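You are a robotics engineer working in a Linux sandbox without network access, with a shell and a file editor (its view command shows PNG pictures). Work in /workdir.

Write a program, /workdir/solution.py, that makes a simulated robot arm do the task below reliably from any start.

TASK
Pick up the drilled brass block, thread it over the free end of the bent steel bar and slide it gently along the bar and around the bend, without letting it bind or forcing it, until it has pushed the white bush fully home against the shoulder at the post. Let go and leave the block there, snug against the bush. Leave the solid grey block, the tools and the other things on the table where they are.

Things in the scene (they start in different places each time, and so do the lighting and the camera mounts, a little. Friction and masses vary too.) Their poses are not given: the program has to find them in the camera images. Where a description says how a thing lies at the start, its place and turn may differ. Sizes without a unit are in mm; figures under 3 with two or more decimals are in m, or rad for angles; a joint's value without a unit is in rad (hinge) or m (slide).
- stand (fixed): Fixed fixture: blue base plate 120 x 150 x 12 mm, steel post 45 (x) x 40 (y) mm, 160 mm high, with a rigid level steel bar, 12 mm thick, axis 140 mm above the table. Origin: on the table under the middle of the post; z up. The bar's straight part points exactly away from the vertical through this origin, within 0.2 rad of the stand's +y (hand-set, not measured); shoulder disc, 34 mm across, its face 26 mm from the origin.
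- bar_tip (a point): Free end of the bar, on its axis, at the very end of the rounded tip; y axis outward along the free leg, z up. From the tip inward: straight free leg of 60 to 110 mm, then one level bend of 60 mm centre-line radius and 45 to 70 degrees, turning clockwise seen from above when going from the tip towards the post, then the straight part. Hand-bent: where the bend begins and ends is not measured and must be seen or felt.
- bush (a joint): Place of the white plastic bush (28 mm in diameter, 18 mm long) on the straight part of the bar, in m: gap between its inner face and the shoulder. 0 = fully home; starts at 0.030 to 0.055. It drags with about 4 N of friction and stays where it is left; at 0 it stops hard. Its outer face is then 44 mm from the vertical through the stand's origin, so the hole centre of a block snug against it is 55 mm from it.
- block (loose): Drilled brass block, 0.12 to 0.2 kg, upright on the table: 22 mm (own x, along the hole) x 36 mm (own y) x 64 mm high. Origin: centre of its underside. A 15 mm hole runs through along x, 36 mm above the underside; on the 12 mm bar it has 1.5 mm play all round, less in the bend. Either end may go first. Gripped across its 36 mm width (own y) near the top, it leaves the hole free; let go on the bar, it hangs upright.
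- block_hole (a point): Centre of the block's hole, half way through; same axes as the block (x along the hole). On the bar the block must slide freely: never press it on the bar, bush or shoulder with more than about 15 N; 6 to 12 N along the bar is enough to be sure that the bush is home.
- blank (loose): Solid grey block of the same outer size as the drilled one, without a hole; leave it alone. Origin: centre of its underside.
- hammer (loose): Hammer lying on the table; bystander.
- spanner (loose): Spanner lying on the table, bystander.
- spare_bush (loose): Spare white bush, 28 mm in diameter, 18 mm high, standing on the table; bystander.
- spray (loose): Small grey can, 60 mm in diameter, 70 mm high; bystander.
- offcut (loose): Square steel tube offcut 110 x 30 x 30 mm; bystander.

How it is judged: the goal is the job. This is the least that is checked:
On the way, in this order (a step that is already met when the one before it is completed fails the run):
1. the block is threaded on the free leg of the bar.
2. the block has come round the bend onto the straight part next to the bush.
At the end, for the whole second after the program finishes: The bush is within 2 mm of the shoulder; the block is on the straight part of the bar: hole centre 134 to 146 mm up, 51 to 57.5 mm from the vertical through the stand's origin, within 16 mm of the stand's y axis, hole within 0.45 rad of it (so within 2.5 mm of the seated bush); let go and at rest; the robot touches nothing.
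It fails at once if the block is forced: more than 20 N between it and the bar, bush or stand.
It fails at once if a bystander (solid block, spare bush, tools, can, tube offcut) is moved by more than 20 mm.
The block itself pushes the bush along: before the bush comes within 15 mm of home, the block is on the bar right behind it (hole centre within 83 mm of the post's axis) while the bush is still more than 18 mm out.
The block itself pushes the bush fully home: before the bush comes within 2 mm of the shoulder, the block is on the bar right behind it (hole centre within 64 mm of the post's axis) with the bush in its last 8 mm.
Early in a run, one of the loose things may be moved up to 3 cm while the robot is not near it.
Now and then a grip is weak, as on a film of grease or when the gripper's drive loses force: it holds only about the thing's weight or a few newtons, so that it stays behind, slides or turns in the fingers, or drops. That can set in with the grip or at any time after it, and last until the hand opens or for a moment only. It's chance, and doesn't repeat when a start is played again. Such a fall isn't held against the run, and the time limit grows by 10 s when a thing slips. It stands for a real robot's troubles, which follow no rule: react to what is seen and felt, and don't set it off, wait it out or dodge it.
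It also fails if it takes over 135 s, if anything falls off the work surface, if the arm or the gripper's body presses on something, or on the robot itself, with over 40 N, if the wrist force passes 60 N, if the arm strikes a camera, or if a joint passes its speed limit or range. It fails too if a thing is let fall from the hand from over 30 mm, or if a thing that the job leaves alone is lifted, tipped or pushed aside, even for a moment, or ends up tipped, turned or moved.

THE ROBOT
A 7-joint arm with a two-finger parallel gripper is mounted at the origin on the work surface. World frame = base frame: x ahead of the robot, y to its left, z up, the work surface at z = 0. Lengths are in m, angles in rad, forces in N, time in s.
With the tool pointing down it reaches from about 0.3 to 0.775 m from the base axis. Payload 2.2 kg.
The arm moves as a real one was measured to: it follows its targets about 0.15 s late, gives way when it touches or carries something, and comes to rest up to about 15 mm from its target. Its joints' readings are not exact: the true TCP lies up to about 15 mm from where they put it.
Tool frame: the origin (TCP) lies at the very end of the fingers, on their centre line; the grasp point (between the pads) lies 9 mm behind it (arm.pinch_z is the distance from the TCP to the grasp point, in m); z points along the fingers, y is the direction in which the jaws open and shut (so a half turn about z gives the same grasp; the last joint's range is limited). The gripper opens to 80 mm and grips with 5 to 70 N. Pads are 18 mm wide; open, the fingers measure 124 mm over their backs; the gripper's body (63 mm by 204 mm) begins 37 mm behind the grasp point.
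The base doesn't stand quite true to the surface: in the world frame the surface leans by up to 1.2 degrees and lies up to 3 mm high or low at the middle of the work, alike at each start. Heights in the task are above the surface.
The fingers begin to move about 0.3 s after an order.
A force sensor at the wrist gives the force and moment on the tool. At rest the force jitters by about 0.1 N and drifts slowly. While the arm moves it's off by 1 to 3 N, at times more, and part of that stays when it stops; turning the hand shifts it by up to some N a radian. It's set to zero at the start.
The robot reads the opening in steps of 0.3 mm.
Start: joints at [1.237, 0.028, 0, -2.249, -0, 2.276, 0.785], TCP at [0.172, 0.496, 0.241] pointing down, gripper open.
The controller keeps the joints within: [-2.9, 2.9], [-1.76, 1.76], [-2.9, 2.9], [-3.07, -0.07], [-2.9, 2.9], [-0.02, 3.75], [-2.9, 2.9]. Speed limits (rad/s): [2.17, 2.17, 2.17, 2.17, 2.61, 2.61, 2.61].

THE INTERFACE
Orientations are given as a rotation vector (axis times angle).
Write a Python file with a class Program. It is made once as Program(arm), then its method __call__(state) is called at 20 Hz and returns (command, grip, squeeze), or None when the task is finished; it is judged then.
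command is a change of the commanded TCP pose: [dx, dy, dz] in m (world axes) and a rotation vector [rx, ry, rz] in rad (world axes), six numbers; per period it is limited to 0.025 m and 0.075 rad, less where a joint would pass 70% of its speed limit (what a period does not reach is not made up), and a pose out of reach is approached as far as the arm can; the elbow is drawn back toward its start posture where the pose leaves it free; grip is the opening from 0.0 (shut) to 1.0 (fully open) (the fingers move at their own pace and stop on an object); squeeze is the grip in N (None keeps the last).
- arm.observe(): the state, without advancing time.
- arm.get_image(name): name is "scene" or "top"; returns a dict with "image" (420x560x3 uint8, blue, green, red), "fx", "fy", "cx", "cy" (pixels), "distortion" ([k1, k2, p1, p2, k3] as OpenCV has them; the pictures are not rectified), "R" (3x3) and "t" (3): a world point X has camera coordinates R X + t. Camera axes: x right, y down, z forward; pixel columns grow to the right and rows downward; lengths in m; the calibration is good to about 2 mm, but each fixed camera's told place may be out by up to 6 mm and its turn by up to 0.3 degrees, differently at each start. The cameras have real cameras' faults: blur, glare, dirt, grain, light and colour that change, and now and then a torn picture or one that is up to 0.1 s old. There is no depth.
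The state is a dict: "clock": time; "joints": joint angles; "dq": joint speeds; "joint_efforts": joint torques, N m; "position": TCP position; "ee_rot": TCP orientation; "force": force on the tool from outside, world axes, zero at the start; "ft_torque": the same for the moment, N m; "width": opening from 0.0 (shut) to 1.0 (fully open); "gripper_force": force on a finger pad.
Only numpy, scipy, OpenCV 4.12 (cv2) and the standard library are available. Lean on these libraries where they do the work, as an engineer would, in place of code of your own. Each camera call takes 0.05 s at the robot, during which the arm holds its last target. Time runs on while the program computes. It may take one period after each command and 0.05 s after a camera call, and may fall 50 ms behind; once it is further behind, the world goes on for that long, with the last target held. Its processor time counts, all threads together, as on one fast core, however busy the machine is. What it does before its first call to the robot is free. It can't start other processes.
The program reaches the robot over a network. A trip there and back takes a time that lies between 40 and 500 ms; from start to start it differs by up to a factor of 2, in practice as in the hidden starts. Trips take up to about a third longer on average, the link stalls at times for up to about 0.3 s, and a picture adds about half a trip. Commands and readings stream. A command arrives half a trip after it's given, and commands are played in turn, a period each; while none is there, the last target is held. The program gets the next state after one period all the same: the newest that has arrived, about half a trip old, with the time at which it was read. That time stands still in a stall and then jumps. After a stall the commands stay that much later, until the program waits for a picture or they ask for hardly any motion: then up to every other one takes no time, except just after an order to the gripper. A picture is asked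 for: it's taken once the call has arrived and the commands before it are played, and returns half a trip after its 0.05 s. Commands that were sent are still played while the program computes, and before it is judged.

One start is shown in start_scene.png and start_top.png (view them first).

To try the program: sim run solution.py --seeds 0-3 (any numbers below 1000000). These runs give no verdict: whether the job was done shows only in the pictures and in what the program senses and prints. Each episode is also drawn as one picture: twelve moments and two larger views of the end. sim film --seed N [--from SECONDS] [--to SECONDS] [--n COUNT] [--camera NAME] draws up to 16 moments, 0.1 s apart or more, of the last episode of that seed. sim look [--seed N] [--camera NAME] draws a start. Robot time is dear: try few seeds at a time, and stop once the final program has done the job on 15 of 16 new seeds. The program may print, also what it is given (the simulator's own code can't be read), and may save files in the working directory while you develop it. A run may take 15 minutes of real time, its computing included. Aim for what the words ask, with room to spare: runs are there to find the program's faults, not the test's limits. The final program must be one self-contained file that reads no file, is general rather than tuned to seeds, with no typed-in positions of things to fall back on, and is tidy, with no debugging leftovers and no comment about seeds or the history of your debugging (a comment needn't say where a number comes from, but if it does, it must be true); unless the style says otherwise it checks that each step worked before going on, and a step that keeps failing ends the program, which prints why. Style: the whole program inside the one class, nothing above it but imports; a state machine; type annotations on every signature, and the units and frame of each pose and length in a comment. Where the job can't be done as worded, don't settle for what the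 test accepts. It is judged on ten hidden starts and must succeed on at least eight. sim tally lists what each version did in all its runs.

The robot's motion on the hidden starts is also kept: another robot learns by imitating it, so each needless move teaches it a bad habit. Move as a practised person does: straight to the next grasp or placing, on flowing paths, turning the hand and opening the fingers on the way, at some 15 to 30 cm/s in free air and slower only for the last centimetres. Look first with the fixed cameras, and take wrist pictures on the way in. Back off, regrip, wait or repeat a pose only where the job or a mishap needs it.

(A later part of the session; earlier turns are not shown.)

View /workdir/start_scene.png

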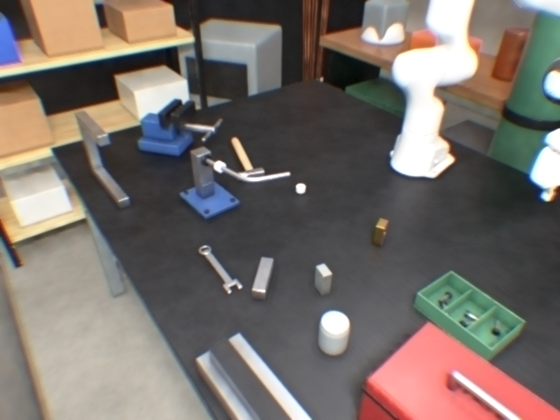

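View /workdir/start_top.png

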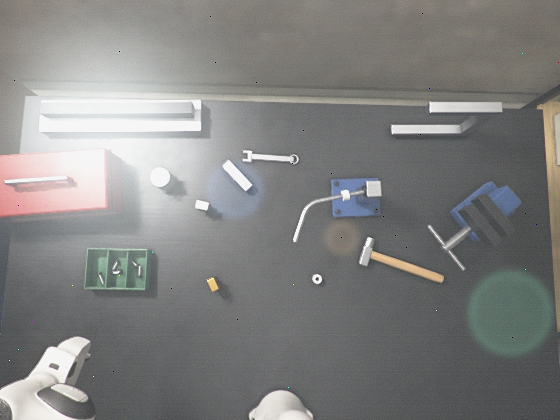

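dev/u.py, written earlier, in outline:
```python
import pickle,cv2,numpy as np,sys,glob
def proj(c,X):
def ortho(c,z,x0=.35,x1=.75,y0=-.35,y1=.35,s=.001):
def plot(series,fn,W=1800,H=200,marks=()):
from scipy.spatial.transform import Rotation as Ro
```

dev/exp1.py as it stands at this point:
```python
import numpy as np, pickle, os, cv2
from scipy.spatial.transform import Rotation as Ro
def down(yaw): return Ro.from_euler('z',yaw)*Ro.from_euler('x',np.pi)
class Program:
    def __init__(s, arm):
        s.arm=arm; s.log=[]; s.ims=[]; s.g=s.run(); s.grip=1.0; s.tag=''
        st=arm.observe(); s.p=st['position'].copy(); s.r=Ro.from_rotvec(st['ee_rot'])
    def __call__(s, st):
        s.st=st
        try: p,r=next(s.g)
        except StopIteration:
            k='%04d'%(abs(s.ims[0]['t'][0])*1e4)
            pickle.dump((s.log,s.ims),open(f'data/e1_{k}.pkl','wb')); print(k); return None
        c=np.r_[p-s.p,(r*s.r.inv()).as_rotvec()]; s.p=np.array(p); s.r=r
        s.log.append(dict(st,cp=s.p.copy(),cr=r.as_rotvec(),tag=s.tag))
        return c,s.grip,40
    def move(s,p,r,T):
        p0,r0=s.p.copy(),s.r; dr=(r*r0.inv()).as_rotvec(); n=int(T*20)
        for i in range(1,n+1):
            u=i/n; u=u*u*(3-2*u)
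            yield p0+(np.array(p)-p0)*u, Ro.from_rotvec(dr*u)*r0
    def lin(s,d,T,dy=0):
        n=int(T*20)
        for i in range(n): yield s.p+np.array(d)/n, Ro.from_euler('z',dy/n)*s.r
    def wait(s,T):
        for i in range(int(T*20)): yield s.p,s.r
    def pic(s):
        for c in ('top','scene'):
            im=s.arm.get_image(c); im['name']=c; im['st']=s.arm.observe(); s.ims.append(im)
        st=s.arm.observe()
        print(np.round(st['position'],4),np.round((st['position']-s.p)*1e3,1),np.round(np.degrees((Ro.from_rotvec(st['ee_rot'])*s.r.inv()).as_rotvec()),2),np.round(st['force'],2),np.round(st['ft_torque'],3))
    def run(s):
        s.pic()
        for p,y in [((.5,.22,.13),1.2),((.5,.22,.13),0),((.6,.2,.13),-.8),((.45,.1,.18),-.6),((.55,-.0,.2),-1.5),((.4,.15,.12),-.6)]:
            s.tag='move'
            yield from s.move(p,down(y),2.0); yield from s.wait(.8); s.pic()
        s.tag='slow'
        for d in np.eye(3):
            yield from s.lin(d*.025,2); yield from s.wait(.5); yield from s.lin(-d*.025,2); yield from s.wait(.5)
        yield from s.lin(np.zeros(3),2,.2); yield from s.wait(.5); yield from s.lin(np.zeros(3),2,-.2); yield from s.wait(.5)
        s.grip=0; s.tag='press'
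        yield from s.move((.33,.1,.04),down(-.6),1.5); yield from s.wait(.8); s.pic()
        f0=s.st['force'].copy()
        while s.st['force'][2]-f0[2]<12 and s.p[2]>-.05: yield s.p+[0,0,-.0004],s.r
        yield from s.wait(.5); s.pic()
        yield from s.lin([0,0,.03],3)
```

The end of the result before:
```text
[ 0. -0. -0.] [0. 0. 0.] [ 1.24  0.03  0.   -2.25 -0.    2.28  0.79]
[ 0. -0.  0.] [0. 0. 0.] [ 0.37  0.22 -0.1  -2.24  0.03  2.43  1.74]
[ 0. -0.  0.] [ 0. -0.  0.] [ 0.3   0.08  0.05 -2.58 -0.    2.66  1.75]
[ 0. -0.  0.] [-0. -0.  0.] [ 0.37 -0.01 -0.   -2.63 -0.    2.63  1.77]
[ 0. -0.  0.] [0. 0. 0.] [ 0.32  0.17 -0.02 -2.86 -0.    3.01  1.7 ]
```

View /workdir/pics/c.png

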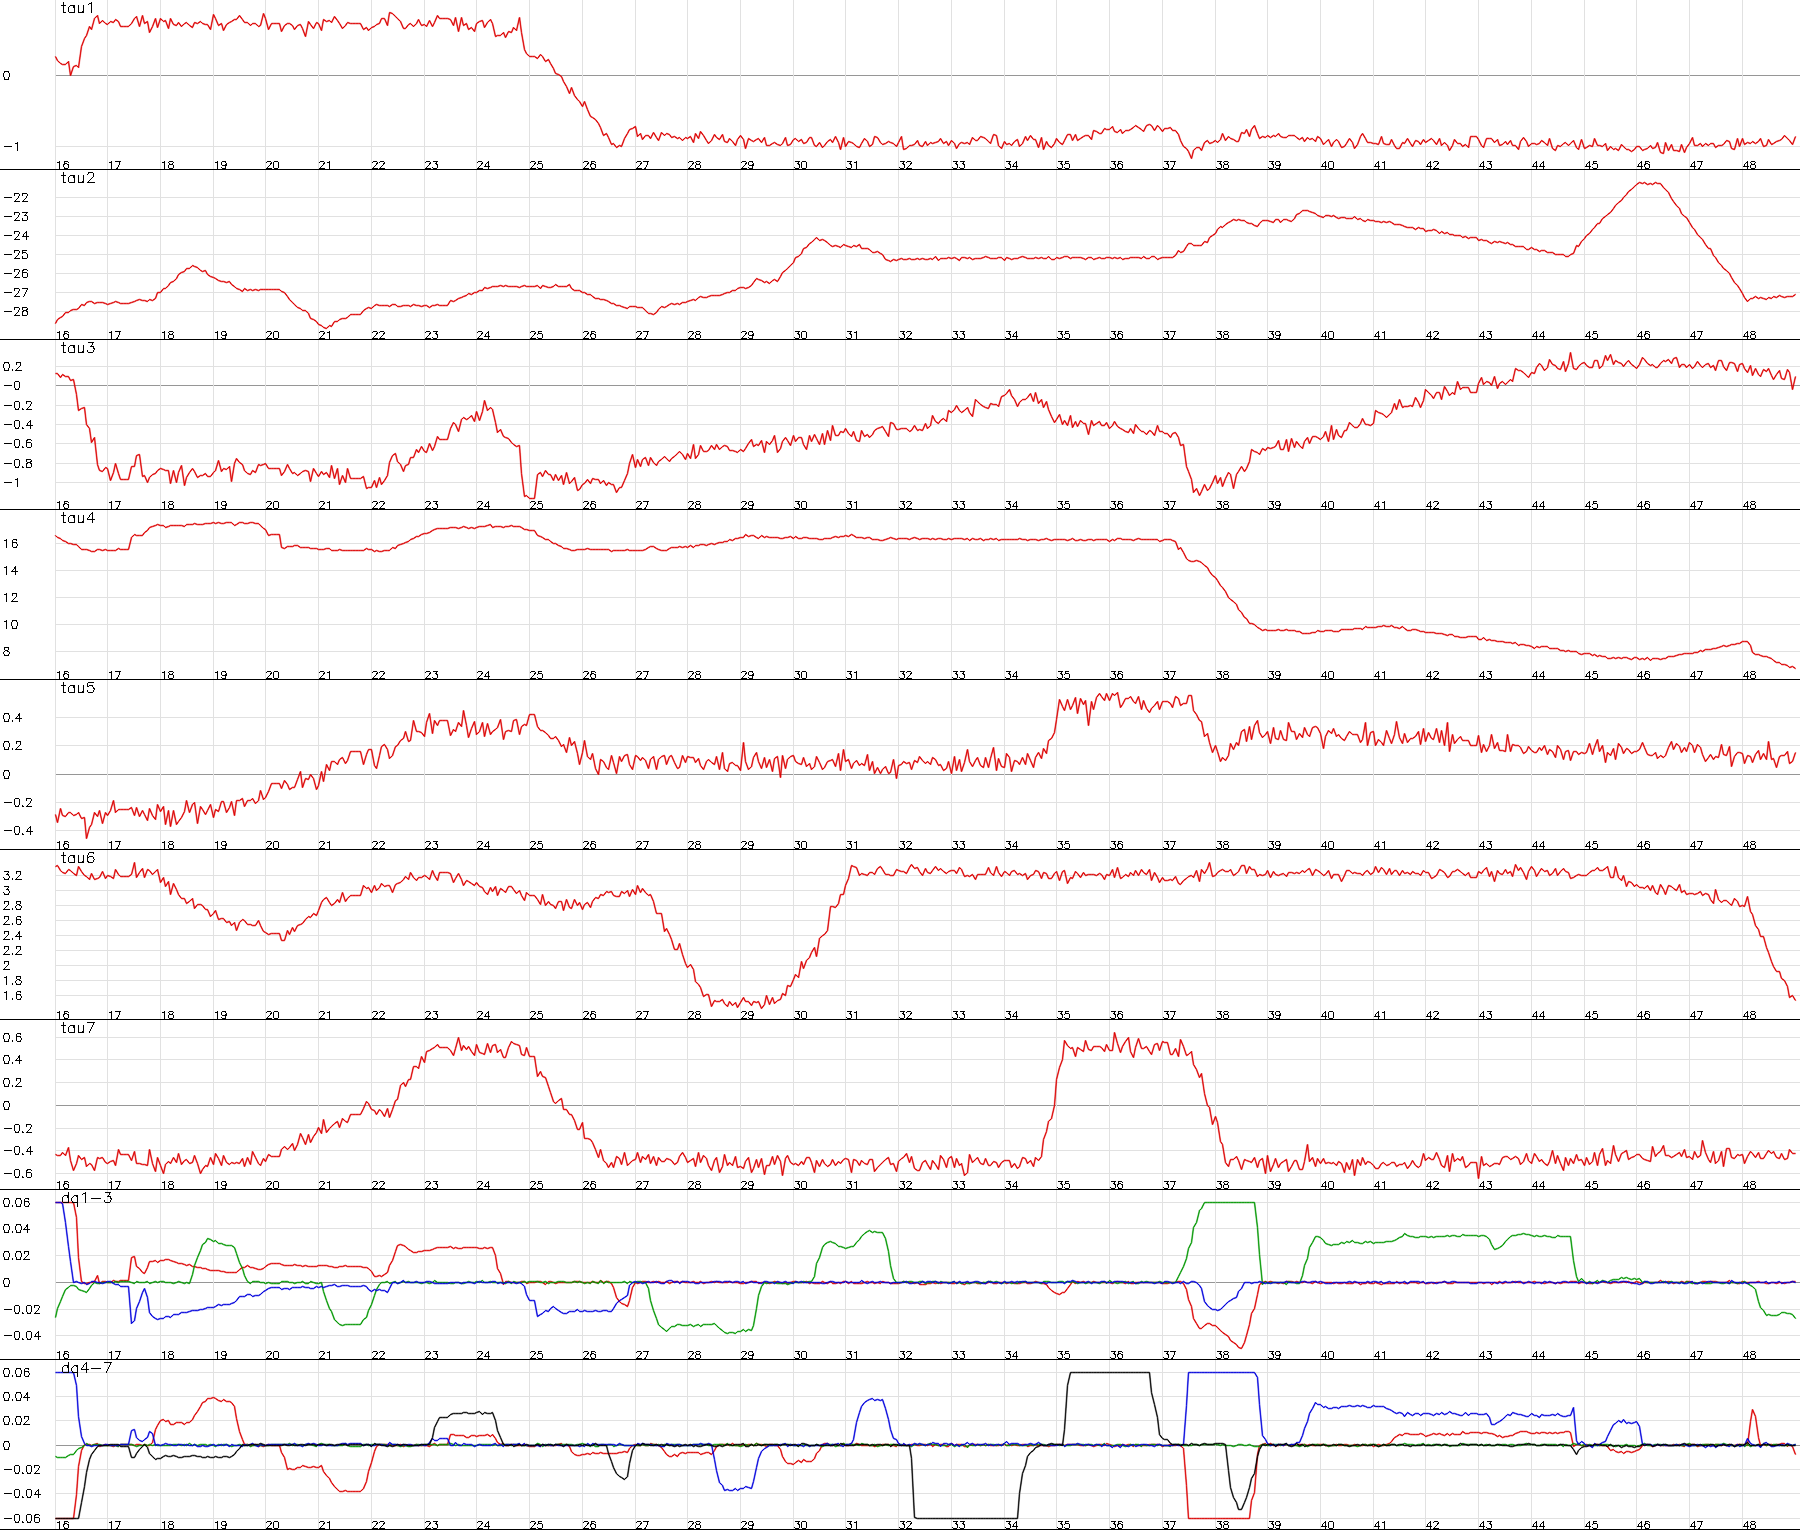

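```bash
cd /workdir; cat > dev/ident.py <<'E'
from u import *
from scipy.optimize import least_squares
log,ims=pickle.load(open(f'data/e1_0507.pkl','rb'))
A=lambda k:np.array([l[k] for l in log])
q=A('joints');tau=A('joint_efforts');dq=A('dq');cp=A('cp');cr=Ro.from_rotvec(A('cr'));F=A('force')
q0=np.array([1.237,0.028,0,-2.249,0,2.276,0.785])
def frames(q):
    T=np.eye(4);o=[]
    for (a,d,s),th in zip(DH,q):
        ca,sa=(1,0) if s==0 else (0,s); c,n=np.cos(th),np.sin(th)
        T=T@np.array([[c,-n,0,a],[n*ca,c*ca,-sa,-d*sa],[n*sa,c*sa,ca,d*ca],[0,0,0,1]]);o.append(T)
    return o
def grav(q):
    Ts=frames(q);Y=np.zeros((7,28))
    for j in range(7):
        for l in range(j,7):
            for k in range(4):
                v=Ts[l][:3,k]-(Ts[j][:3,3] if k==3 else 0); Y[j,l*4+k]=np.cross(Ts[j][:3,2],v)[2]*9.81
    return Y
# static samples: command unchanged for 14 steps
idx=[i for i in range(15,len(log)-140) if np.abs(cp[i-10:i]-cp[i-1]).max()<1e-9 and np.abs(dq[i]).max()<.004 and (cr[i-10]*cr[i-1].inv()).magnitude()<1e-6]
idx+=list(range(len(log)-190,len(log)-125,6))
print(len(idx))
# Cartesian error -> torque, with free null-space error per sample
rows=[]
Kq=np.array([40,30,50,25,35,25,10.])
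for L in (.107,.2104,.2192):
 for kx in (400,750,1000):
  M=[];b=[]
  for i in idx:
    k=i-1 if i<len(log)-200 else i-6
    p,R,J=fk(q[i]); e=np.r_[cp[k]-p,(cr[k]*Ro.from_matrix(R).inv()).as_rotvec()]
    Jf=fk(q[i],L)[2]; K=np.diag(Kq)+Jf.T@np.diag([kx]*3+[15]*3)@Jf
    n=np.linalg.svd(J)[2][-1]; u=K@n; P=np.eye(7)-np.outer(u,u)/(u@u)
    M.append(P@grav(q[i])); b.append(P@(tau[i]-K@np.linalg.pinv(J)@e+(np.array([4,6,5,5,3,2,1])*0)))
  M=np.vstack(M);b=np.concatenate(b); w=np.linalg.lstsq(M,b,rcond=1e-4)[0]; r=(b-M@w).reshape(-1,7)
  print(L,kx,r.std(0).round(2))
  if L==.107 and kx==750: W=w
t=np.arange(len(log))*.05
res=np.array([tau[i]-grav(q[i])@W for i in range(len(log))])
for j in range(7):
    for sg in (1,-1):
        m=(sg*dq[:,j]>.005)&(sg*dq[:,j]<.12)&(np.abs(dq).max(1)<.15)
        print(j,sg,m.sum(),res[m,j].mean().round(2) if m.any() else None,res[m,j].std().round(2) if m.any() else None)
np.save('data/W.npy',W)
E
python3 dev/ident.py
```

```text
19
0.107 400 [0.14 0.15 0.17 0.15 0.05 0.08 0.05]
0.107 750 [0.06 0.17 0.04 0.07 0.1  0.05 0.05]
0.107 1000 [0.08 0.23 0.11 0.13 0.16 0.06 0.07]
0.2104 400 [0.13 0.16 0.18 0.15 0.06 0.09 0.05]
0.2104 750 [0.06 0.17 0.05 0.09 0.08 0.09 0.05]
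0.2104 1000 [0.07 0.22 0.09 0.15 0.13 0.1  0.05]
0.2192 400 [0.13 0.16 0.18 0.15 0.06 0.09 0.05]
0.2192 750 [0.06 0.17 0.05 0.09 0.08 0.09 0.05]
0.2192 1000 [0.07 0.22 0.08 0.15 0.13 0.11 0.05]
0 1 147 0.71 0.11
0 -1 93 -1.09 0.39
1 1 172 1.08 1.73
1 -1 94 -1.66 0.61
2 1 65 -0.77 2.1
2 -1 107 -0.93 0.25
3 1 142 0.32 2.53
3 -1 122 -0.91 1.13
4 1 0 None None
4 -1 16 0.87 1.85
5 1 164 1.0 0.07
5 -1 34 -1.27 0.59
6 1 98 0.5 0.07
6 -1 115 -0.5 0.05
```

```bash
cd /workdir; cat > dev/vis.py <<'E'
import cv2
import numpy as np
from scipy import ndimage, optimize, special
from scipy.spatial.transform import Rotation


class Vis:
    TABLE = np.array([0.0, 0.0, 0.0])
    BLOCK = np.array([0.022, 0.036, 0.064])
    HOLE_HEIGHT = 0.036
    BAR_HEIGHT = 0.140
    BEND_RADIUS = 0.060
    POST_BEHIND_PLATE = 0.020
    CAP_RADIUS = 0.0345

    def _table(self, xy: np.ndarray) -> np.ndarray:
        return self.TABLE[0] + (xy[..., :2] - [0.55, 0.0]) @ self.TABLE[1:]

    def _above(self, xy: np.ndarray, height: float) -> np.ndarray:
        """World point (m) a height (m) along the table's normal from the table point at xy."""
        xy = np.asarray(xy)[..., :2]
        return np.concatenate([xy, (self._table(xy) + height)[..., None]], axis=-1)

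    @staticmethod
    def _project(view: dict, points: np.ndarray) -> np.ndarray:
        cam = points @ view["R"].T + view["t"]
        ray = cam[..., :2] / cam[..., 2:]
        ray = ray * (1 + view["distortion"][0] * (ray ** 2).sum(-1, keepdims=True))
        return ray * [view["fx"], view["fy"]] + [view["cx"], view["cy"]]

    def _unproject(self, view: dict, pixels: np.ndarray, height: float) -> np.ndarray:
        matrix = np.array([[view["fx"], 0, view["cx"]], [0, view["fy"], view["cy"]], [0, 0, 1]])
        flat = cv2.undistortPoints(np.array(pixels, float).reshape(-1, 1, 2), matrix, view["distortion"])
        rays = np.c_[flat[:, 0], np.ones(len(flat))] @ view["R"]
        eye = -view["R"].T @ view["t"]
        reach = (self._table(eye) + height - eye[2]) / (rays[:, 2] - rays[:, :2] @ self.TABLE[1:])
        return eye + reach[:, None] * rays

    def _sample(self, view: dict, layer: np.ndarray, points: np.ndarray) -> np.ndarray:
        pixels = self._project(view, points)
        return ndimage.map_coordinates(layer, [pixels[..., 1], pixels[..., 0]], order=1, mode="nearest")

    @staticmethod
    def _prepare(view: dict) -> dict:
        image = view["image"].astype(np.float32)
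        median = cv2.medianBlur(image, 3)
        ring = np.ones((3, 3), np.uint8); ring[1, 1] = 0
        stuck = (image > cv2.dilate(image, ring) + 50) | (image < cv2.erode(image, ring) - 50)
        image = np.where(stuck, median, image)
        tint = np.median((image[150:300:2, 150:400:2] + 5) / (image[150:300:2, 150:400:2, 1:2] + 5), axis=(0, 1))
        image = image / tint
        return dict(view, colour=image, grey=image @ np.float32([0.15, 0.55, 0.3]))

    def _bar_path(self, bar: np.ndarray, s: np.ndarray) -> tuple:
        x, y, heading, straight, bend = bar[:5]
        turn = np.clip((s - straight) / self.BEND_RADIUS, 0, bend)
        leg = np.maximum(s - straight - bend * self.BEND_RADIUS, 0)
        place = (np.minimum(s, straight) + self.BEND_RADIUS * 1j * (1 - np.exp(1j * turn)) + leg * np.exp(1j * turn))
        place = x + 1j * y + place * np.exp(1j * heading)
        return self._above(np.stack([place.real, place.imag], -1), self.BAR_HEIGHT), heading + turn + 0 * place.real

    def _find_plate(self, view: dict):
        blue, green, red = cv2.split(cv2.GaussianBlur(view["colour"], (0, 0), 1.0))
        blueness = (blue - red) / (blue + red + 30)
        best = None
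        for level in (0.1, 0.14, 0.18, 0.24):
            mask = cv2.morphologyEx((blueness > level).astype(np.uint8), cv2.MORPH_OPEN, np.ones((3, 3)))
            mask = cv2.morphologyEx(mask, cv2.MORPH_CLOSE, np.ones((9, 9)))
            for contour in cv2.findContours(mask, cv2.RETR_EXTERNAL, cv2.CHAIN_APPROX_NONE)[0]:
                if len(contour) < 80:
                    continue
                outline = self._unproject(view, cv2.convexHull(contour), 0.012)[:, :2]
                centre, size, angle = cv2.minAreaRect(np.float32(outline * 1000))
                misfit = abs(min(size) - 119) + abs(max(size) - 149)
                if misfit < 25 and (best is None or misfit < best[0]):
                    best = misfit, np.array(centre) / 1000, np.radians(angle + (90 if size[1] > size[0] else 0)) % np.pi
        if best is None:
            return None
        _, centre, heading = best
        return np.r_[centre - self.POST_BEHIND_PLATE * np.array([np.cos(heading), np.sin(heading)]), heading]

    def _bar_strip(self, view, bar, s, across):
        points, heading = self._bar_path(bar, s)
        side = np.stack([-np.sin(heading), np.cos(heading), 0 * heading], -1)
        grid = points[:, None] + across[:, None] * side[:, None]
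        return self._sample(view, view["grey"], grid), points, side

    def _bar_centres(self, view, bar, s, width):
        """Middle of the bright stripe at each station."""
        across = np.arange(-0.03, 0.0301, 0.0005)
        strip, points, side = self._bar_strip(view, bar, s, across)
        strip = ndimage.gaussian_filter(np.sqrt(strip + 5), (1.0, 1.5))
        slope = np.gradient(strip, axis=1)
        half = int(round(width / 0.001))
        rise, fall = np.roll(slope, half, 1), -np.roll(slope, -half, 1)
        score = np.sqrt(np.maximum(rise, 0) * np.maximum(fall, 0)) * (np.abs(across) < 0.012)
        peak = score.max(1, keepdims=True) + 1e-9
        near = np.abs(across - across[score.argmax(1)][:, None]) < 0.004
        weight = np.maximum(score - 0.5 * peak, 1e-12) * near
        offset = weight @ across / weight.sum(1)
        return points + offset[:, None] * side, np.clip(peak[:, 0] / np.median(peak), 0, 1)

    def _bar_end(self, view, bar, s):
        strip = self._bar_strip(view, bar, s, np.array([-0.013, -0.002, 0, 0.002, 0.013]))[0]
        strip = np.sqrt(strip + 5)
        ridge = strip[:, 1:4].mean(1) - strip[:, [0, 4]].min(1)
        level = np.median(ridge[:15])
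        gain = np.cumsum(np.clip(ridge / level, 0, 1) - 0.5)
        return s[gain.argmax()]

    def _find_bar(self, view):
        plate = self._find_plate(view)
        if plate is None:
            return None
        smooth = cv2.GaussianBlur(view["grey"], (0, 0), 0.8)
        ridge = cv2.morphologyEx(smooth, cv2.MORPH_TOPHAT, cv2.getStructuringElement(cv2.MORPH_ELLIPSE, (9, 9)))
        ridge = cv2.GaussianBlur(np.sqrt(ridge), (0, 0), 1.0)
        grid = np.meshgrid(plate[2] + np.linspace(-0.24, 0.24, 25), np.arange(0.09, 0.23, 0.005), np.radians(np.arange(44, 73, 4)))
        heading, straight, bend = (axis.reshape(-1, 1) for axis in grid)
        s = np.linspace(0, 1, 30) * (straight + bend * self.BEND_RADIUS + 0.06 - 0.08) + 0.08
        best = self._sample(view, ridge, self._bar_path([*plate[:2], heading, straight, bend], s)[0]).mean(1).argmax()
        bar = np.r_[plate[:2], heading[best], straight[best], bend[best], 0.06]
        for _ in range(3):
            leg_start = bar[3] + bar[4] * self.BEND_RADIUS
            s = np.arange(0.03, leg_start + bar[5] - 0.008, 0.002)
            centres, weight = self._bar_centres(view, bar, s, 0.012)
            def misfit(p):
                points, h = self._bar_path(p, s)
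                d = centres - points
                return np.r_[weight * (d[:, 1] * np.cos(h) - d[:, 0] * np.sin(h)) / 0.0005, (p[:2] - plate[:2]) / 0.002]
            fit = optimize.least_squares(misfit, bar[:5], loss="cauchy", x_scale=[0.01, 0.01, 0.1, 0.01, 0.1])
            bar[:5] = fit.x
            leg_start = bar[3] + bar[4] * self.BEND_RADIUS
            bar[5] = self._bar_end(view, bar, leg_start + np.arange(0.04, 0.125, 0.0005)) - leg_start
        self.dbg = (centres, plate, np.mean(np.abs(fit.fun) < 2))
        return bar

    def _box_layers(self, view, centre, axes, pixels, blur):
        """Blurred pixel coverage of each face of the block that is turned to the camera."""
        eye = -view["R"].T @ view["t"]
        half = axes * self.BLOCK / 2
        square = np.array([[1, 1], [-1, 1], [-1, -1], [1, -1]])
        layers = []
        for k in range(3):
            sign = np.sign((eye - centre) @ axes[:, k])
            corners = self._project(view, centre + sign * half[:, k] + square @ half[:, [(k + 1) % 3, (k + 2) % 3]].T)
            edges = np.roll(corners, -1, 0) - corners
            normals = edges[:, ::-1] * [-1, 1] / np.linalg.norm(edges, axis=1, keepdims=True)
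            normals *= np.sign((corners.mean(0) - corners[0]) @ normals[0])
            inside = special.ndtr((pixels @ normals.T - (corners * normals).sum(1)) / blur)
            facing = sign * (eye - centre) @ axes[:, k] > self.BLOCK[k] / 2
            layers.append(facing * (inside[:, 0] + inside[:, 2] - 1).clip(0) * (inside[:, 1] + inside[:, 3] - 1).clip(0))
        return np.array(layers).T

    def _block_misfit(self, view, centre, axes, pixels, blur):
        colour = view["colour"][pixels[:, 1], pixels[:, 0]]
        out = []
        for signal, b in ((colour[:, 2] * 0.6 + colour[:, 1] * 0.4 - colour[:, 0], blur[0]), (0.4 * view["grey"][pixels[:, 1], pixels[:, 0]], blur[1])):
            faces = self._box_layers(view, centre, axes, pixels, b)
            back = 1 - faces.sum(1, keepdims=True)
            basis = np.c_[faces, back, back * (pixels - pixels.mean(0)) / 10]
            gains = np.linalg.solve(basis.T @ basis + 0.02 * np.eye(6), basis.T @ signal)
            out.append(signal - basis @ gains)
        return np.concatenate(out)

    def _window(self, view, centre, axes, margin):
        corners = np.array(np.meshgrid(*[[-0.5, 0.5]] * 3)).reshape(3, -1).T * self.BLOCK
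        mask = np.zeros(view["grey"].shape, np.uint8)
        cv2.fillConvexPoly(mask, cv2.convexHull(np.int32(np.round(self._project(view, centre + corners @ axes.T)))), 1)
        return cv2.dilate(mask, cv2.getStructuringElement(cv2.MORPH_ELLIPSE, (2 * margin + 1,) * 2))

    def _brass_blobs(self, view, height):
        blue, green, red = cv2.split(cv2.GaussianBlur(view["colour"], (0, 0), 1.0))
        brass = (0.4 * red + 0.6 * green - blue) / (red + green + blue + 60)
        count, labels, stats, centres = cv2.connectedComponentsWithStats(((brass > 0.08) & (green - blue > 0.7 * (red - green))).astype(np.uint8))
        found = []
        for k in range(1, count):
            if 40 < stats[k, 4] < 800 and max(stats[k, 2:4]) < 40:
                place = self._unproject(view, centres[k], height)[0]
                if 0.28 < np.hypot(*place[:2]) < 0.8 and place[0] > 0.2:
                    found.append((brass[labels == k].mean(), stats[k, 4], place))
        return sorted(found, key=lambda f: -f[0])

    def _fit_standing(self, view, xy, yaws):
        def pose(p):
            return self._above(p[:2], self.BLOCK[2] / 2), Rotation.from_euler("z", p[2]).as_matrix()
        mask = np.max([self._window(view, *pose(np.r_[xy, yaw]), 4) for yaw in yaws], 0)
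        pixels = np.argwhere(mask)[:, ::-1]
        def misfit(p):
            return self._block_misfit(view, *pose(p), pixels, p[3:]) / 8
        starts = sorted((np.r_[xy, yaw, 1.2, 0.9] for yaw in yaws), key=lambda p: (misfit(p) ** 2).sum())
        fits = [optimize.least_squares(misfit, p, loss="soft_l1", x_scale=[0.002, 0.002, 0.1, 0.3, 0.3], max_nfev=15, ftol=1e-3,
                 bounds=([-2, -2, -9, .4, .4], [2, 2, 9, 2.5, 2.5])) for p in starts[:2]]
        fit = min(fits, key=lambda f: f.cost)
        return fit.x, fit.cost / len(pixels)

    def _find_cap(self, view, centre, axes, radius=None):
        radius = radius or self.CAP_RADIUS
        angle = np.linspace(0, 2 * np.pi, 48, endpoint=False)
        ring = np.c_[np.cos(angle), np.sin(angle)] @ axes[:, :2].T
        grey = cv2.GaussianBlur(view["grey"], (0, 0), 0.7)
        for span, step, gap in ((0.026, 0.002, 0.003), (0.003, 0.00025, 0.0015)):
            shifts = np.stack(np.meshgrid(*[np.arange(-span, span + 1e-6, step)] * 2, [0]), -1).reshape(-1, 1, 3)
            contrast = (self._sample(view, grey, centre + shifts + (radius + gap) * ring)
                        - self._sample(view, grey, centre + shifts + (radius - gap) * ring))
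            score = (np.sign(contrast) * np.sqrt(np.abs(contrast))).mean(1)
            centre = centre + shifts[score.argmax(), 0]
        return centre, score.max(), np.mean(contrast[score.argmax()] > 5)
E
cat > dev/t1.py <<'E'
from u import *
from vis import Vis
import time
np.set_printoptions(precision=4,suppress=True,linewidth=200)
v=Vis(); rows=[]
for i in range(4):
    ims=pickle.load(open(f'data/p{i}.pkl','rb')); print('--',i)
    for k in range(0,6,2):
        t0=time.time()
        top,sc=v._prepare(ims[k]),v._prepare(ims[k+1])
        bar=v._find_bar(top); tip=v._bar_path(bar,np.array([bar[3]+bar[4]*.06+bar[5]]))
        print(bar,tip,v.dbg[1:],round(time.time()-t0,2))
        r=[]
        for c,h in((top,.055),(sc,.035)):
            bl=v._brass_blobs(c,h); t0=time.time()
            f=v._fit_standing(c,bl[0][2][:2],np.arange(6)*np.pi/6)
            print('    ',[(round(float(b[0]),2),int(b[1])) for b in bl],f,round(time.time()-t0,2))
        if k==0:
            im=ortho(top,.14,x1=.78,y1=.15,s=.0006)
            for p in v._bar_path(bar,np.linspace(0,bar[3]+bar[4]*.06+bar[5],40))[0]: cv2.circle(im,(round((.15-p[1])/.0006),round((.78-p[0])/.0006)),1,(0,0,255),-1)
            rows.append(im)
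cv2.imwrite('pics/a.png',np.vstack([np.hstack(rows[:2]),np.hstack(rows[2:])]))
log,ims=pickle.load(open(f'data/e1_0277.pkl','rb'))
for c in ims[2::2]:
    st=c['st'];R=Ro.from_rotvec(st['ee_rot']).as_matrix();p=st['position']-R[:,2]*.30; c=v._prepare(c)
    print([(r,(np.round((o[0]-p)*1e3,1)[:2]).tolist(),round(float(o[1]),1)) for r in(.028,.030,.032,.034) for o in [v._find_cap(c,p,R,r)]])
E
python3 dev/t1.py
```

View /workdir/pics/a.png

```text
-- 0
[ 0.5548 -0.1718  1.5691  0.1505  0.795   0.067 ] (array([[0.4894, 0.0685, 0.14  ]]), array([2.3642])) (array([ 0.5555, -0.1718,  1.5502]), np.float64(0.8879310344827587)) 0.09
     [(0.11, 134)] (array([0.643 , 0.3058, 2.1127, 0.9287, 0.4317]), np.float64(1.1622578982522325)) 0.07
     [(0.13, 364), (0.1, 163), (0.09, 201)] (array([0.6372, 0.3102, 2.0177, 2.5   , 0.9614]), np.float64(0.7182894860352406)) 0.12
[ 0.5553 -0.1721  1.5713  0.1511  0.7984  0.067 ] (array([[0.4891, 0.0686, 0.14  ]]), array([2.3696])) (array([ 0.5565, -0.1721,  1.5417]), np.float64(0.853448275862069)) 0.07
     [(0.11, 136)] (array([0.6431, 0.3056, 2.1102, 0.9828, 0.4107]), np.float64(1.0910059761197846)) 0.07
     [(0.13, 369), (0.1, 178), (0.09, 200)] (array([0.6373, 0.3104, 2.0225, 2.5   , 0.9554]), np.float64(0.7025159223800427)) 0.12
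[ 0.5543 -0.1697  1.5671  0.1486  0.8018  0.067 ] (array([[0.4887, 0.0689, 0.14  ]]), array([2.3689])) (array([ 0.5559, -0.1697,  1.5163]), np.float64(0.9304347826086956)) 0.05
     [(0.12, 137)] (array([0.6434, 0.3058, 2.1234, 0.8942, 0.4137]), np.float64(1.1754855084017783)) 0.07
     [(0.12, 313), (0.09, 78), (0.09, 195)] (array([0.6364, 0.3092, 1.9855, 2.4989, 1.1599]), np.float64(0.899885528924727)) 0.1
-- 1
[ 0.655  -0.2248  1.5284  0.1379  0.9826  0.1005] (array([[0.5551, 0.0232, 0.14  ]]), array([2.5111])) (array([ 0.6575, -0.2248,  1.6158]), np.float64(0.9393939393939394)) 0.06
     [(0.13, 119)] (array([0.4367, 0.224 , 0.5193, 0.7431, 0.4156]), np.float64(0.2718612615497074)) 0.07
     [(0.11, 195), (0.09, 245)] (array([0.4226, 0.202 , 0.6007, 2.5   , 1.6755]), np.float64(0.7721732442202509)) 0.11
[ 0.6552 -0.2249  1.5297  0.1381  0.9809  0.1005] (array([[0.5552, 0.0233, 0.14  ]]), array([2.5106])) (array([ 0.6572, -0.225 ,  1.6078]), np.float64(0.946969696969697)) 0.05
     [(0.13, 118)] (array([0.4367, 0.2239, 0.5178, 0.7452, 0.416 ]), np.float64(0.27421788982065765)) 0.07
     [(0.11, 197), (0.09, 249)] (array([0.4229, 0.2023, 0.601 , 2.5   , 1.5315]), np.float64(0.7568341218003458)) 0.11
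[ 0.6549 -0.2248  1.5283  0.138   0.9816  0.1   ] (array([[0.5556, 0.0231, 0.14  ]]), array([2.5098])) (array([ 0.6573, -0.2249,  1.6158]), np.float64(0.9242424242424242)) 0.06
     [(0.13, 119)] (array([0.4365, 0.2238, 0.519 , 0.7493, 0.4165]), np.float64(0.23851517998494884)) 0.07
     [(0.11, 195), (0.09, 274)] (array([0.4225, 0.202 , 0.5998, 2.5   , 1.6755]), np.float64(0.6621854759003631)) 0.11
-- 2
[ 0.6382 -0.2459  1.6374  0.153   1.1025  0.0905] (array([[ 0.5084, -0.0066,  0.14  ]]), array([2.7398])) (array([ 0.6394, -0.2456,  1.5222]), np.float64(0.9420289855072463)) 0.07
     [(0.12, 132)] (array([0.6333, 0.2278, 0.9578, 1.022 , 0.4455]), np.float64(0.2705035666924541)) 0.08
     [(0.12, 368), (0.09, 82)] (array([0.6192, 0.2223, 0.9117, 2.5   , 1.3347]), np.float64(0.37605197756504644)) 0.1
[ 0.6384 -0.2458  1.6385  0.153   1.1016  0.0905] (array([[ 0.5083, -0.0066,  0.14  ]]), array([2.7402])) (array([ 0.6395, -0.2456,  1.5222]), np.float64(0.9420289855072463)) 0.08
     [(0.12, 132)] (array([0.6333, 0.2278, 0.9576, 1.0224, 0.4488]), np.float64(0.2689739585779766)) 0.08
     [(0.13, 409), (0.09, 108)] (array([0.6195, 0.2231, 0.9051, 2.5   , 1.1473]), np.float64(0.28146266098541844)) 0.09
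[ 0.6386 -0.2494  1.639   0.1566  1.0993  0.091 ] (array([[ 0.5079, -0.0064,  0.14  ]]), array([2.7382])) (array([ 0.6394, -0.2456,  1.5222]), np.float64(0.9492753623188406)) 0.08
     [(0.12, 132)] (array([0.6333, 0.2278, 0.9575, 1.0269, 0.446 ]), np.float64(0.269646048159834)) 0.07
     [(0.12, 418), (0.09, 156)] (array([0.6202, 0.2234, 0.9199, 2.5   , 1.1731]), np.float64(0.2711140416004441)) 0.09
-- 3
[ 0.6924 -0.1841  1.4211  0.1424  0.8457  0.081 ] (array([[0.6484, 0.0663, 0.14  ]]), array([2.2668])) (array([ 0.6919, -0.184 ,  1.5898]), np.float64(0.8347107438016529)) 0.06
     [(0.11, 110)] (array([0.6873, 0.1986, 1.8712, 0.8194, 0.4336]), np.float64(0.41361828485712143)) 0.08
     [(0.13, 477), (0.1, 514), (0.09, 222)] (array([0.6888, 0.2027, 1.8934, 2.4902, 0.9087]), np.float64(0.16538766333422056)) 0.1
[ 0.6924 -0.1841  1.4227  0.1427  0.8434  0.081 ] (array([[0.6483, 0.0665, 0.14  ]]), array([2.2661])) (array([ 0.6919, -0.184 ,  1.5898]), np.float64(0.8512396694214877)) 0.08
     [(0.11, 112)] (array([0.6874, 0.1986, 1.8752, 0.8239, 0.4303]), np.float64(0.418093135945698)) 0.08
     [(0.13, 453), (0.09, 183)] (array([0.6882, 0.2021, 1.8862, 2.4854, 0.8528]), np.float64(0.33835714898878283)) 0.1
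[ 0.6916 -0.1855  1.417   0.1437  0.8483  0.081 ] (array([[0.6486, 0.0663, 0.14  ]]), array([2.2654])) (array([ 0.6916, -0.1855,  1.579 ]), np.float64(0.8677685950413223)) 0.07
     [(0.11, 110)] (array([0.6873, 0.1986, 1.8761, 0.8708, 0.4395]), np.float64(0.4492519816576108)) 0.08
     [(0.13, 471), (0.09, 271), (0.09, 215)] (array([0.6888, 0.2026, 1.8959, 2.4887, 0.8961]), np.float64(0.2587450363694325)) 0.1
[(0.028, [-1.0, 4.0], 3.6), (0.03, [1.7, 0.2], 5.0), (0.032, [1.7, -0.5], 6.5), (0.034, [1.5, -0.8], 4.1)]
[(0.028, [7.0, -4.3], 3.2), (0.03, [2.8, -0.3], 4.8), (0.032, [2.2, -0.8], 6.5), (0.034, [1.5, -1.0], 4.4)]
[(0.028, [4.2, -4.8], 4.5), (0.03, [1.0, -0.0], 6.0), (0.032, [0.8, -0.8], 7.3), (0.034, [-0.5, -1.0], 4.1)]
[(0.028, [9.2, -2.0], 4.1), (0.03, [4.5, 1.0], 5.5), (0.032, [4.0, 1.2], 8.5), (0.034, [3.5, 1.0], 7.1)]
[(0.028, [0.8, -2.8], 4.1), (0.03, [3.2, 2.7], 5.3), (0.032, [2.8, 3.2], 8.0), (0.034, [2.2, 3.2], 6.8)]
[(0.028, [10.0, -1.8], 4.4), (0.03, [4.8, 0.7], 5.2), (0.032, [4.3, 0.2], 8.2), (0.034, [3.8, -0.0], 7.1)]
[(0.028, [11.2, 1.0], 4.4), (0.03, [7.0, -1.0], 4.1), (0.032, [4.3, 1.0], 7.5), (0.034, [4.0, 1.0], 7.7)]
[(0.028, [11.2, 1.5], 4.6), (0.03, [4.3, 2.0], 4.0), (0.032, [3.8, 1.2], 7.3), (0.034, [3.8, 1.0], 7.6)]
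```

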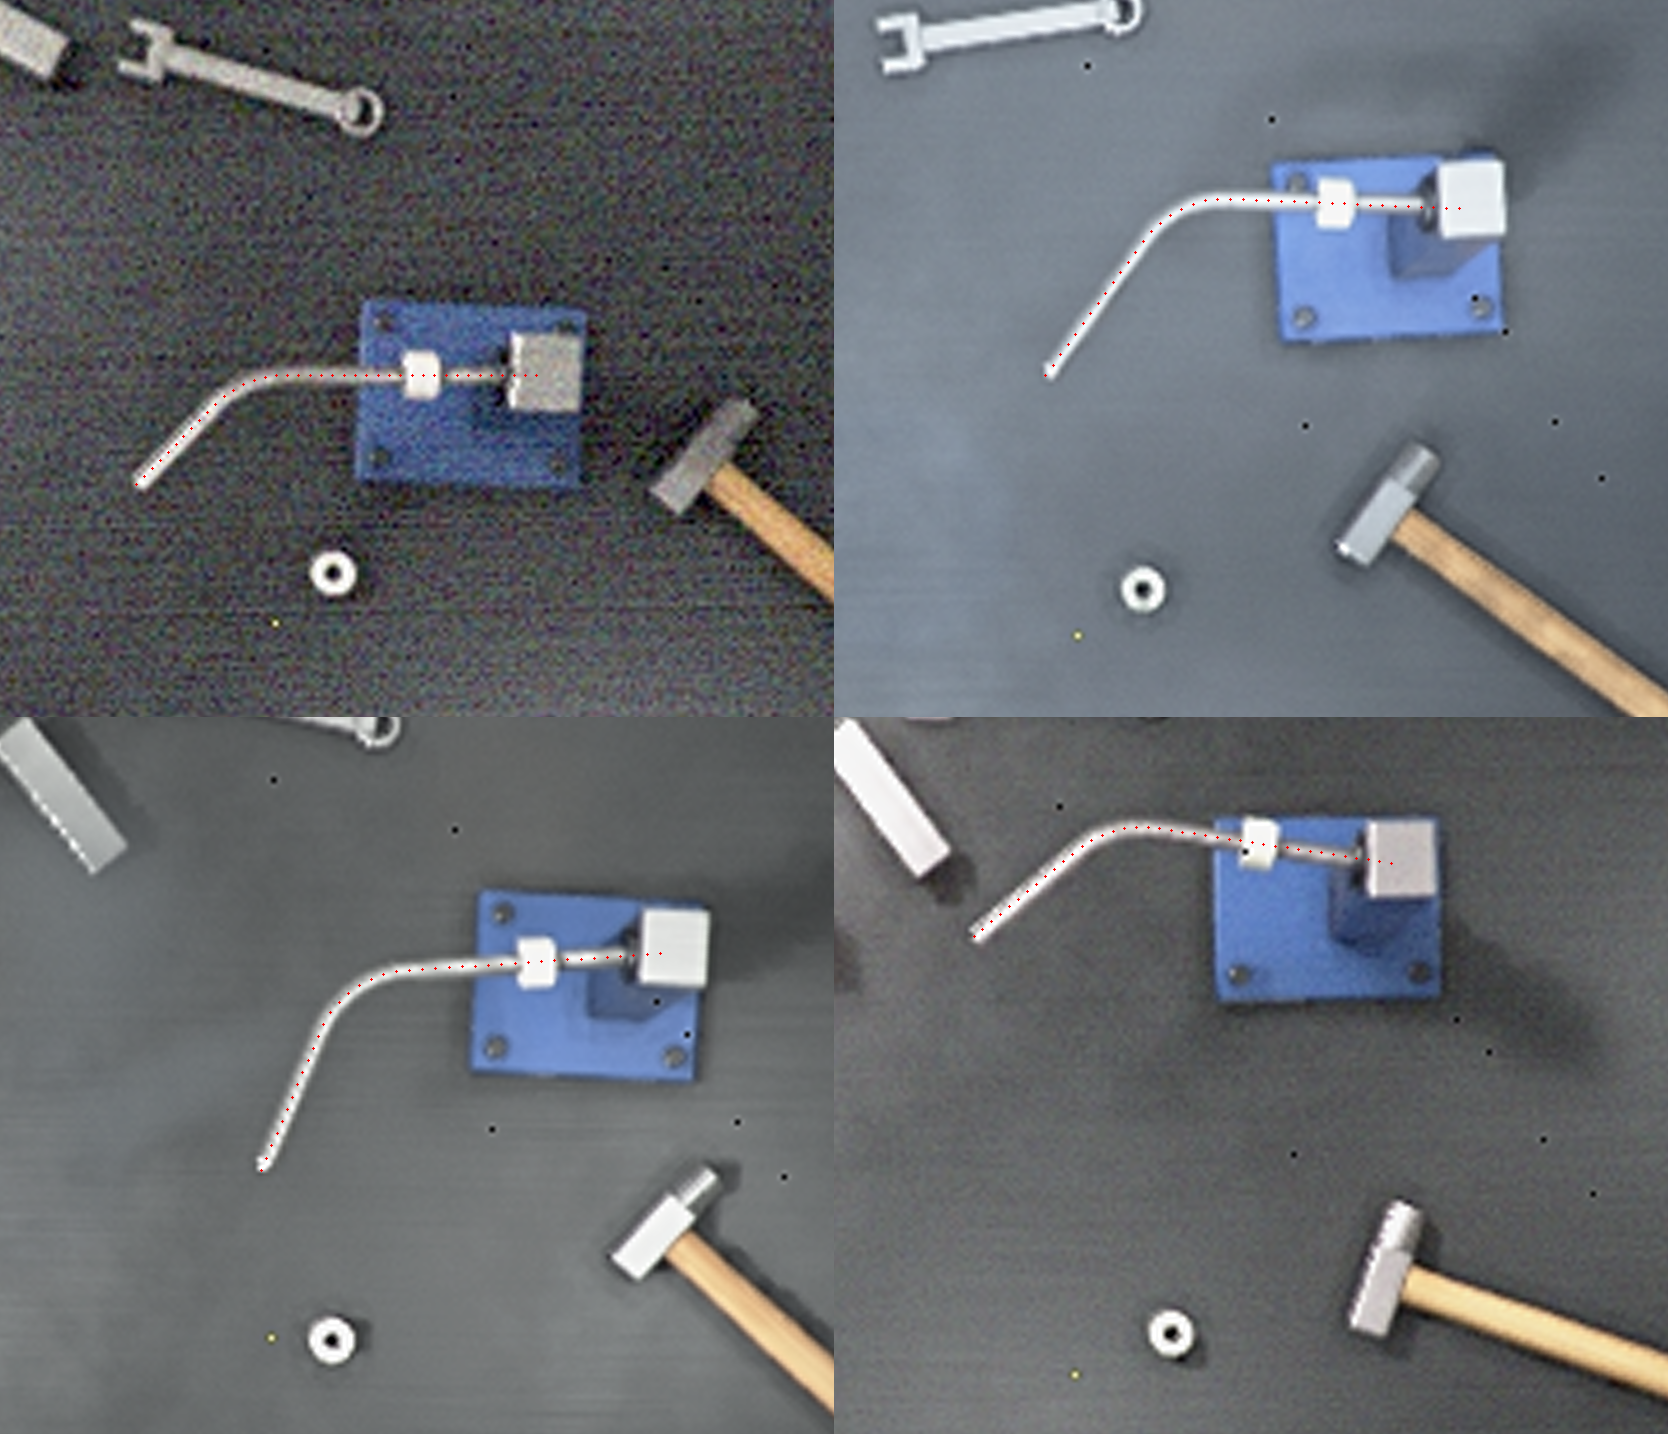

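```bash
cd /workdir; sed -i 's/\[2, 2, 9, 2.5, 2.5\]/[2, 2, 9, 4, 2.5]/; s/1.2, 0.9\] for/1.6, 0.9] for/' dev/vis.py
python3 - <<'E'
base=open('dev/exp1.py').read().split('    def run(s):')[0].replace('e1_','TAG_').replace('s.grip,40','s.grip,60')
vis=open('dev/vis.py').read()
open('dev/exp2.py','w').write(base.replace('TAG','e2')+'''
    def run(s):
        s.pic(); s.grip=0
        for x,y,yaw in [(.35,.25,0),(.5,.22,-.6),(.7,.32,-.6),(.58,.12,-1.5),(.74,-.02,-1.57),(.42,.1,-1.2),(.36,-.14,-1.57)]:
            s.tag='move'
            if s.p[2]<.1: yield from s.move(s.p*[1,1,0]+[0,0,.2],s.r,1.0)
            yield from s.move((x,y,.2),down(yaw),1.5); yield from s.move((x,y,.018),down(yaw),1.3); yield from s.wait(.6)
            f0=s.st['force'].copy(); s.tag='press'
            while s.st['force'][2]-f0[2]<3 and s.p[2]>-.05: yield s.p+[0,0,-.0004],s.r
            yield from s.wait(.2); s.pic()
        yield from s.move(s.p*[1,1,0]+[0,0,.1],s.r,1.0)
''')
open('dev/exp3.py','w').write(vis+base.replace('TAG','e3')+'''
    def run(s):
        s.pic(); v=Vis(); top=v._prepare(s.ims[0]); sc=v._prepare(s.ims[1])
        b=v._fit_standing(top,v._brass_blobs(top,.055)[0][2][:2],np.arange(6)*np.pi/6)[0]
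        yaw=(b[2]+.6+np.pi/2)%np.pi-np.pi/2-.6; print(b)
        g=np.array([b[0]+.004,b[1]-.009,.046])
        yield from s.move(g+[0,0,.09],down(yaw),2.0); yield from s.wait(.6); s.pic()
        yield from s.move(g,down(yaw),1.2); yield from s.wait(.8); s.pic()
        s.grip=0; yield from s.wait(1.6); s.pic()
        yield from s.move(g+[0,0,.2],down(yaw),1.2)
        rng=np.random.default_rng(int(b[0]*1e5))
        P=[((.55,.15,.17),-.8,0,0),((.45,.15,.16),-.4,0,0),((.45,.3,.15),1,0,0),((.65,.25,.15),-1.7,0,0),((.66,.2,.25),-.2,0,-.8),((.55,.05,.25),-.8,-.7,-.3),
           ((.55,-.1,.26),-1.5,0,0),((.7,-.1,.26),-1.5,0,-.7),((.5,.2,.25),0,.8,-.2),((.42,.05,.25),-.7,0,0),((.62,.02,.24),-1.0,0,0),((.5,.3,.3),.8,.5,-.7),((.45,.1,.3),-.8,-.8,0),((.68,.12,.16),-.7,0,0)]
        for p,y,a,c in P:
            r=Ro.from_rotvec([a,c,0])*down(y+rng.uniform(-.2,.2))
            T=max(1.3,(r*s.r.inv()).magnitude()*1.3)
            yield from s.move(np.array(p)+rng.uniform(-.02,.02,3)*[1,1,.3],r,T); yield from s.wait(.8); s.pic()
''')
E
sim run dev/exp2.py --seeds 0; sim run dev/exp3.py --seeds 4-7 | grep -v '^    \[0'
```

```text
seed 0: ran (58.11 s)
  peaks (forces smoothed over 0.04 s; joint_speed as a share of its limit): {'wrist_N': 9.87, 'joint_speed': 0.65}
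  printed:
    [0.172  0.496  0.2396] [ 0. -0. -0.] [ 0.  0. -0.] [-0.08 -0.02 -0.06] [-0.009  0.002 -0.   ]
    [0.3464 0.2476 0.004 ] [-3.6 -2.4  6.4] [-0.6   0.66  0.32] [-1.94 -1.98  6.91] [-0.26   0.486  0.017]
    [0.4952 0.2173 0.0067] [-4.8 -2.7  5.9] [-0.67  0.84  0.72] [-2.43 -2.2   5.76] [-0.263  0.522  0.022]
    [0.694  0.3175 0.0127] [-6.  -2.5  7.1] [-0.62  0.91  1.16] [-2.47 -1.92  6.64] [-0.231  0.525  0.027]
    [0.5738 0.1187 0.0071] [-6.2 -1.3  7.1] [-0.29  1.26  0.91] [-3.08 -1.61  7.34] [-0.157  0.565 -0.004]
    [ 0.7329 -0.02    0.0093] [-7.1  0.   5.7] [-0.41  1.3  -0.54] [-1.93 -1.35  5.04] [-0.048  0.312  0.006]
    [0.4151 0.0984 0.0032] [-4.9 -1.6  6.4] [-0.3   1.16  0.97] [-3.58 -1.91  7.76] [-0.164  0.666  0.008]
    [ 0.3554 -0.1394 -0.0004] [-4.6  0.6  6.4] [0.21 1.08 0.88] [-4.07  0.81  9.01] [0.34  0.731 0.012]
    0277
seed 0 drawn, picture: /workdir/pics/film_8_0.png
1 run
seed 4: ran (61.65 s, 0.1 s of it while the program computed)
  peaks (forces smoothed over 0.04 s; joint_speed as a share of its limit): {'wrist_N': 2.92, 'joint_speed': 0.7}
  printed:
    [ 0.3794 -0.0388  0.3061] [-181.5   56.1   43.3] [ -5.85   4.5  -95.51] [ 0.5   0.01 -0.13] [-0.037 -0.21  -0.001]
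    [ 0.5111 -0.0442  0.3011] [-181.4   55.7   39.8] [ 56.68   3.58 -77.05] [0.3  0.11 0.04] [-0.013  0.797  0.019]
    0364
seed 5: ran (70.26 s, 0.12 s of it while the program computed)
  peaks (forces smoothed over 0.04 s; joint_speed as a share of its limit): {'wrist_N': 4.93, 'joint_speed': 0.71}
  printed:
    [ 0.2452 -0.0191  0.3238] [-292.4   95.9   67. ] [ -7.38   4.95 -93.92] [-0.02 -0.49 -1.37] [-0.041 -0.276 -0.001]
    [ 0.3968 -0.0052  0.3251] [-290.5   99.1   61.5] [ 55.2    5.95 -76.73] [-0.36 -0.46 -1.67] [-0.042  0.979 -0.011]
    0353
seed 6: ran (59.22 s, 0.15 s of it while the program computed)
  peaks (forces smoothed over 0.04 s; joint_speed as a share of its limit): {'wrist_N': 2.88, 'joint_speed': 0.7}
  printed:
    [ 0.3747 -0.0303  0.3202] [-184.1   72.6   55.6] [ -5.38   3.36 -96.43] [-0.42 -0.18  0.19] [-0.038 -0.177  0.008]
    [ 0.5016 -0.0109  0.3086] [-183.    74.6   52.6] [ 58.43   3.7  -76.87] [-0.36 -0.23 -0.26] [-0.048  0.847 -0.007]
    0133
seed 7: ran (65.23 s, 0.1 s of it while the program computed)
  peaks (forces smoothed over 0.04 s; joint_speed as a share of its limit): {'wrist_N': 26.04, 'joint_speed': 0.71}
  printed:
    [ 0.5601 -0.1056  0.2599] [-0.3 -0.9 -3.8] [-0.93 -0.73  5.76] [-0.33 -0.38 -1.34] [-0.002 -0.008 -0.016]
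    [ 0.6776 -0.0846  0.2565] [-4.5  1.3 -3.2] [-3.37  1.31  4.8 ] [-0.37 -0.29 -1.52] [-0.022  1.099  0.008]
    0304
seed 4 drawn, picture: /workdir/pics/film_12_4.png
seed 5 drawn, picture: /workdir/pics/film_12_5.png
seed 6 drawn, picture: /workdir/pics/film_12_6.png
seed 7 drawn, picture: /workdir/pics/film_12_7.png
4 run
```

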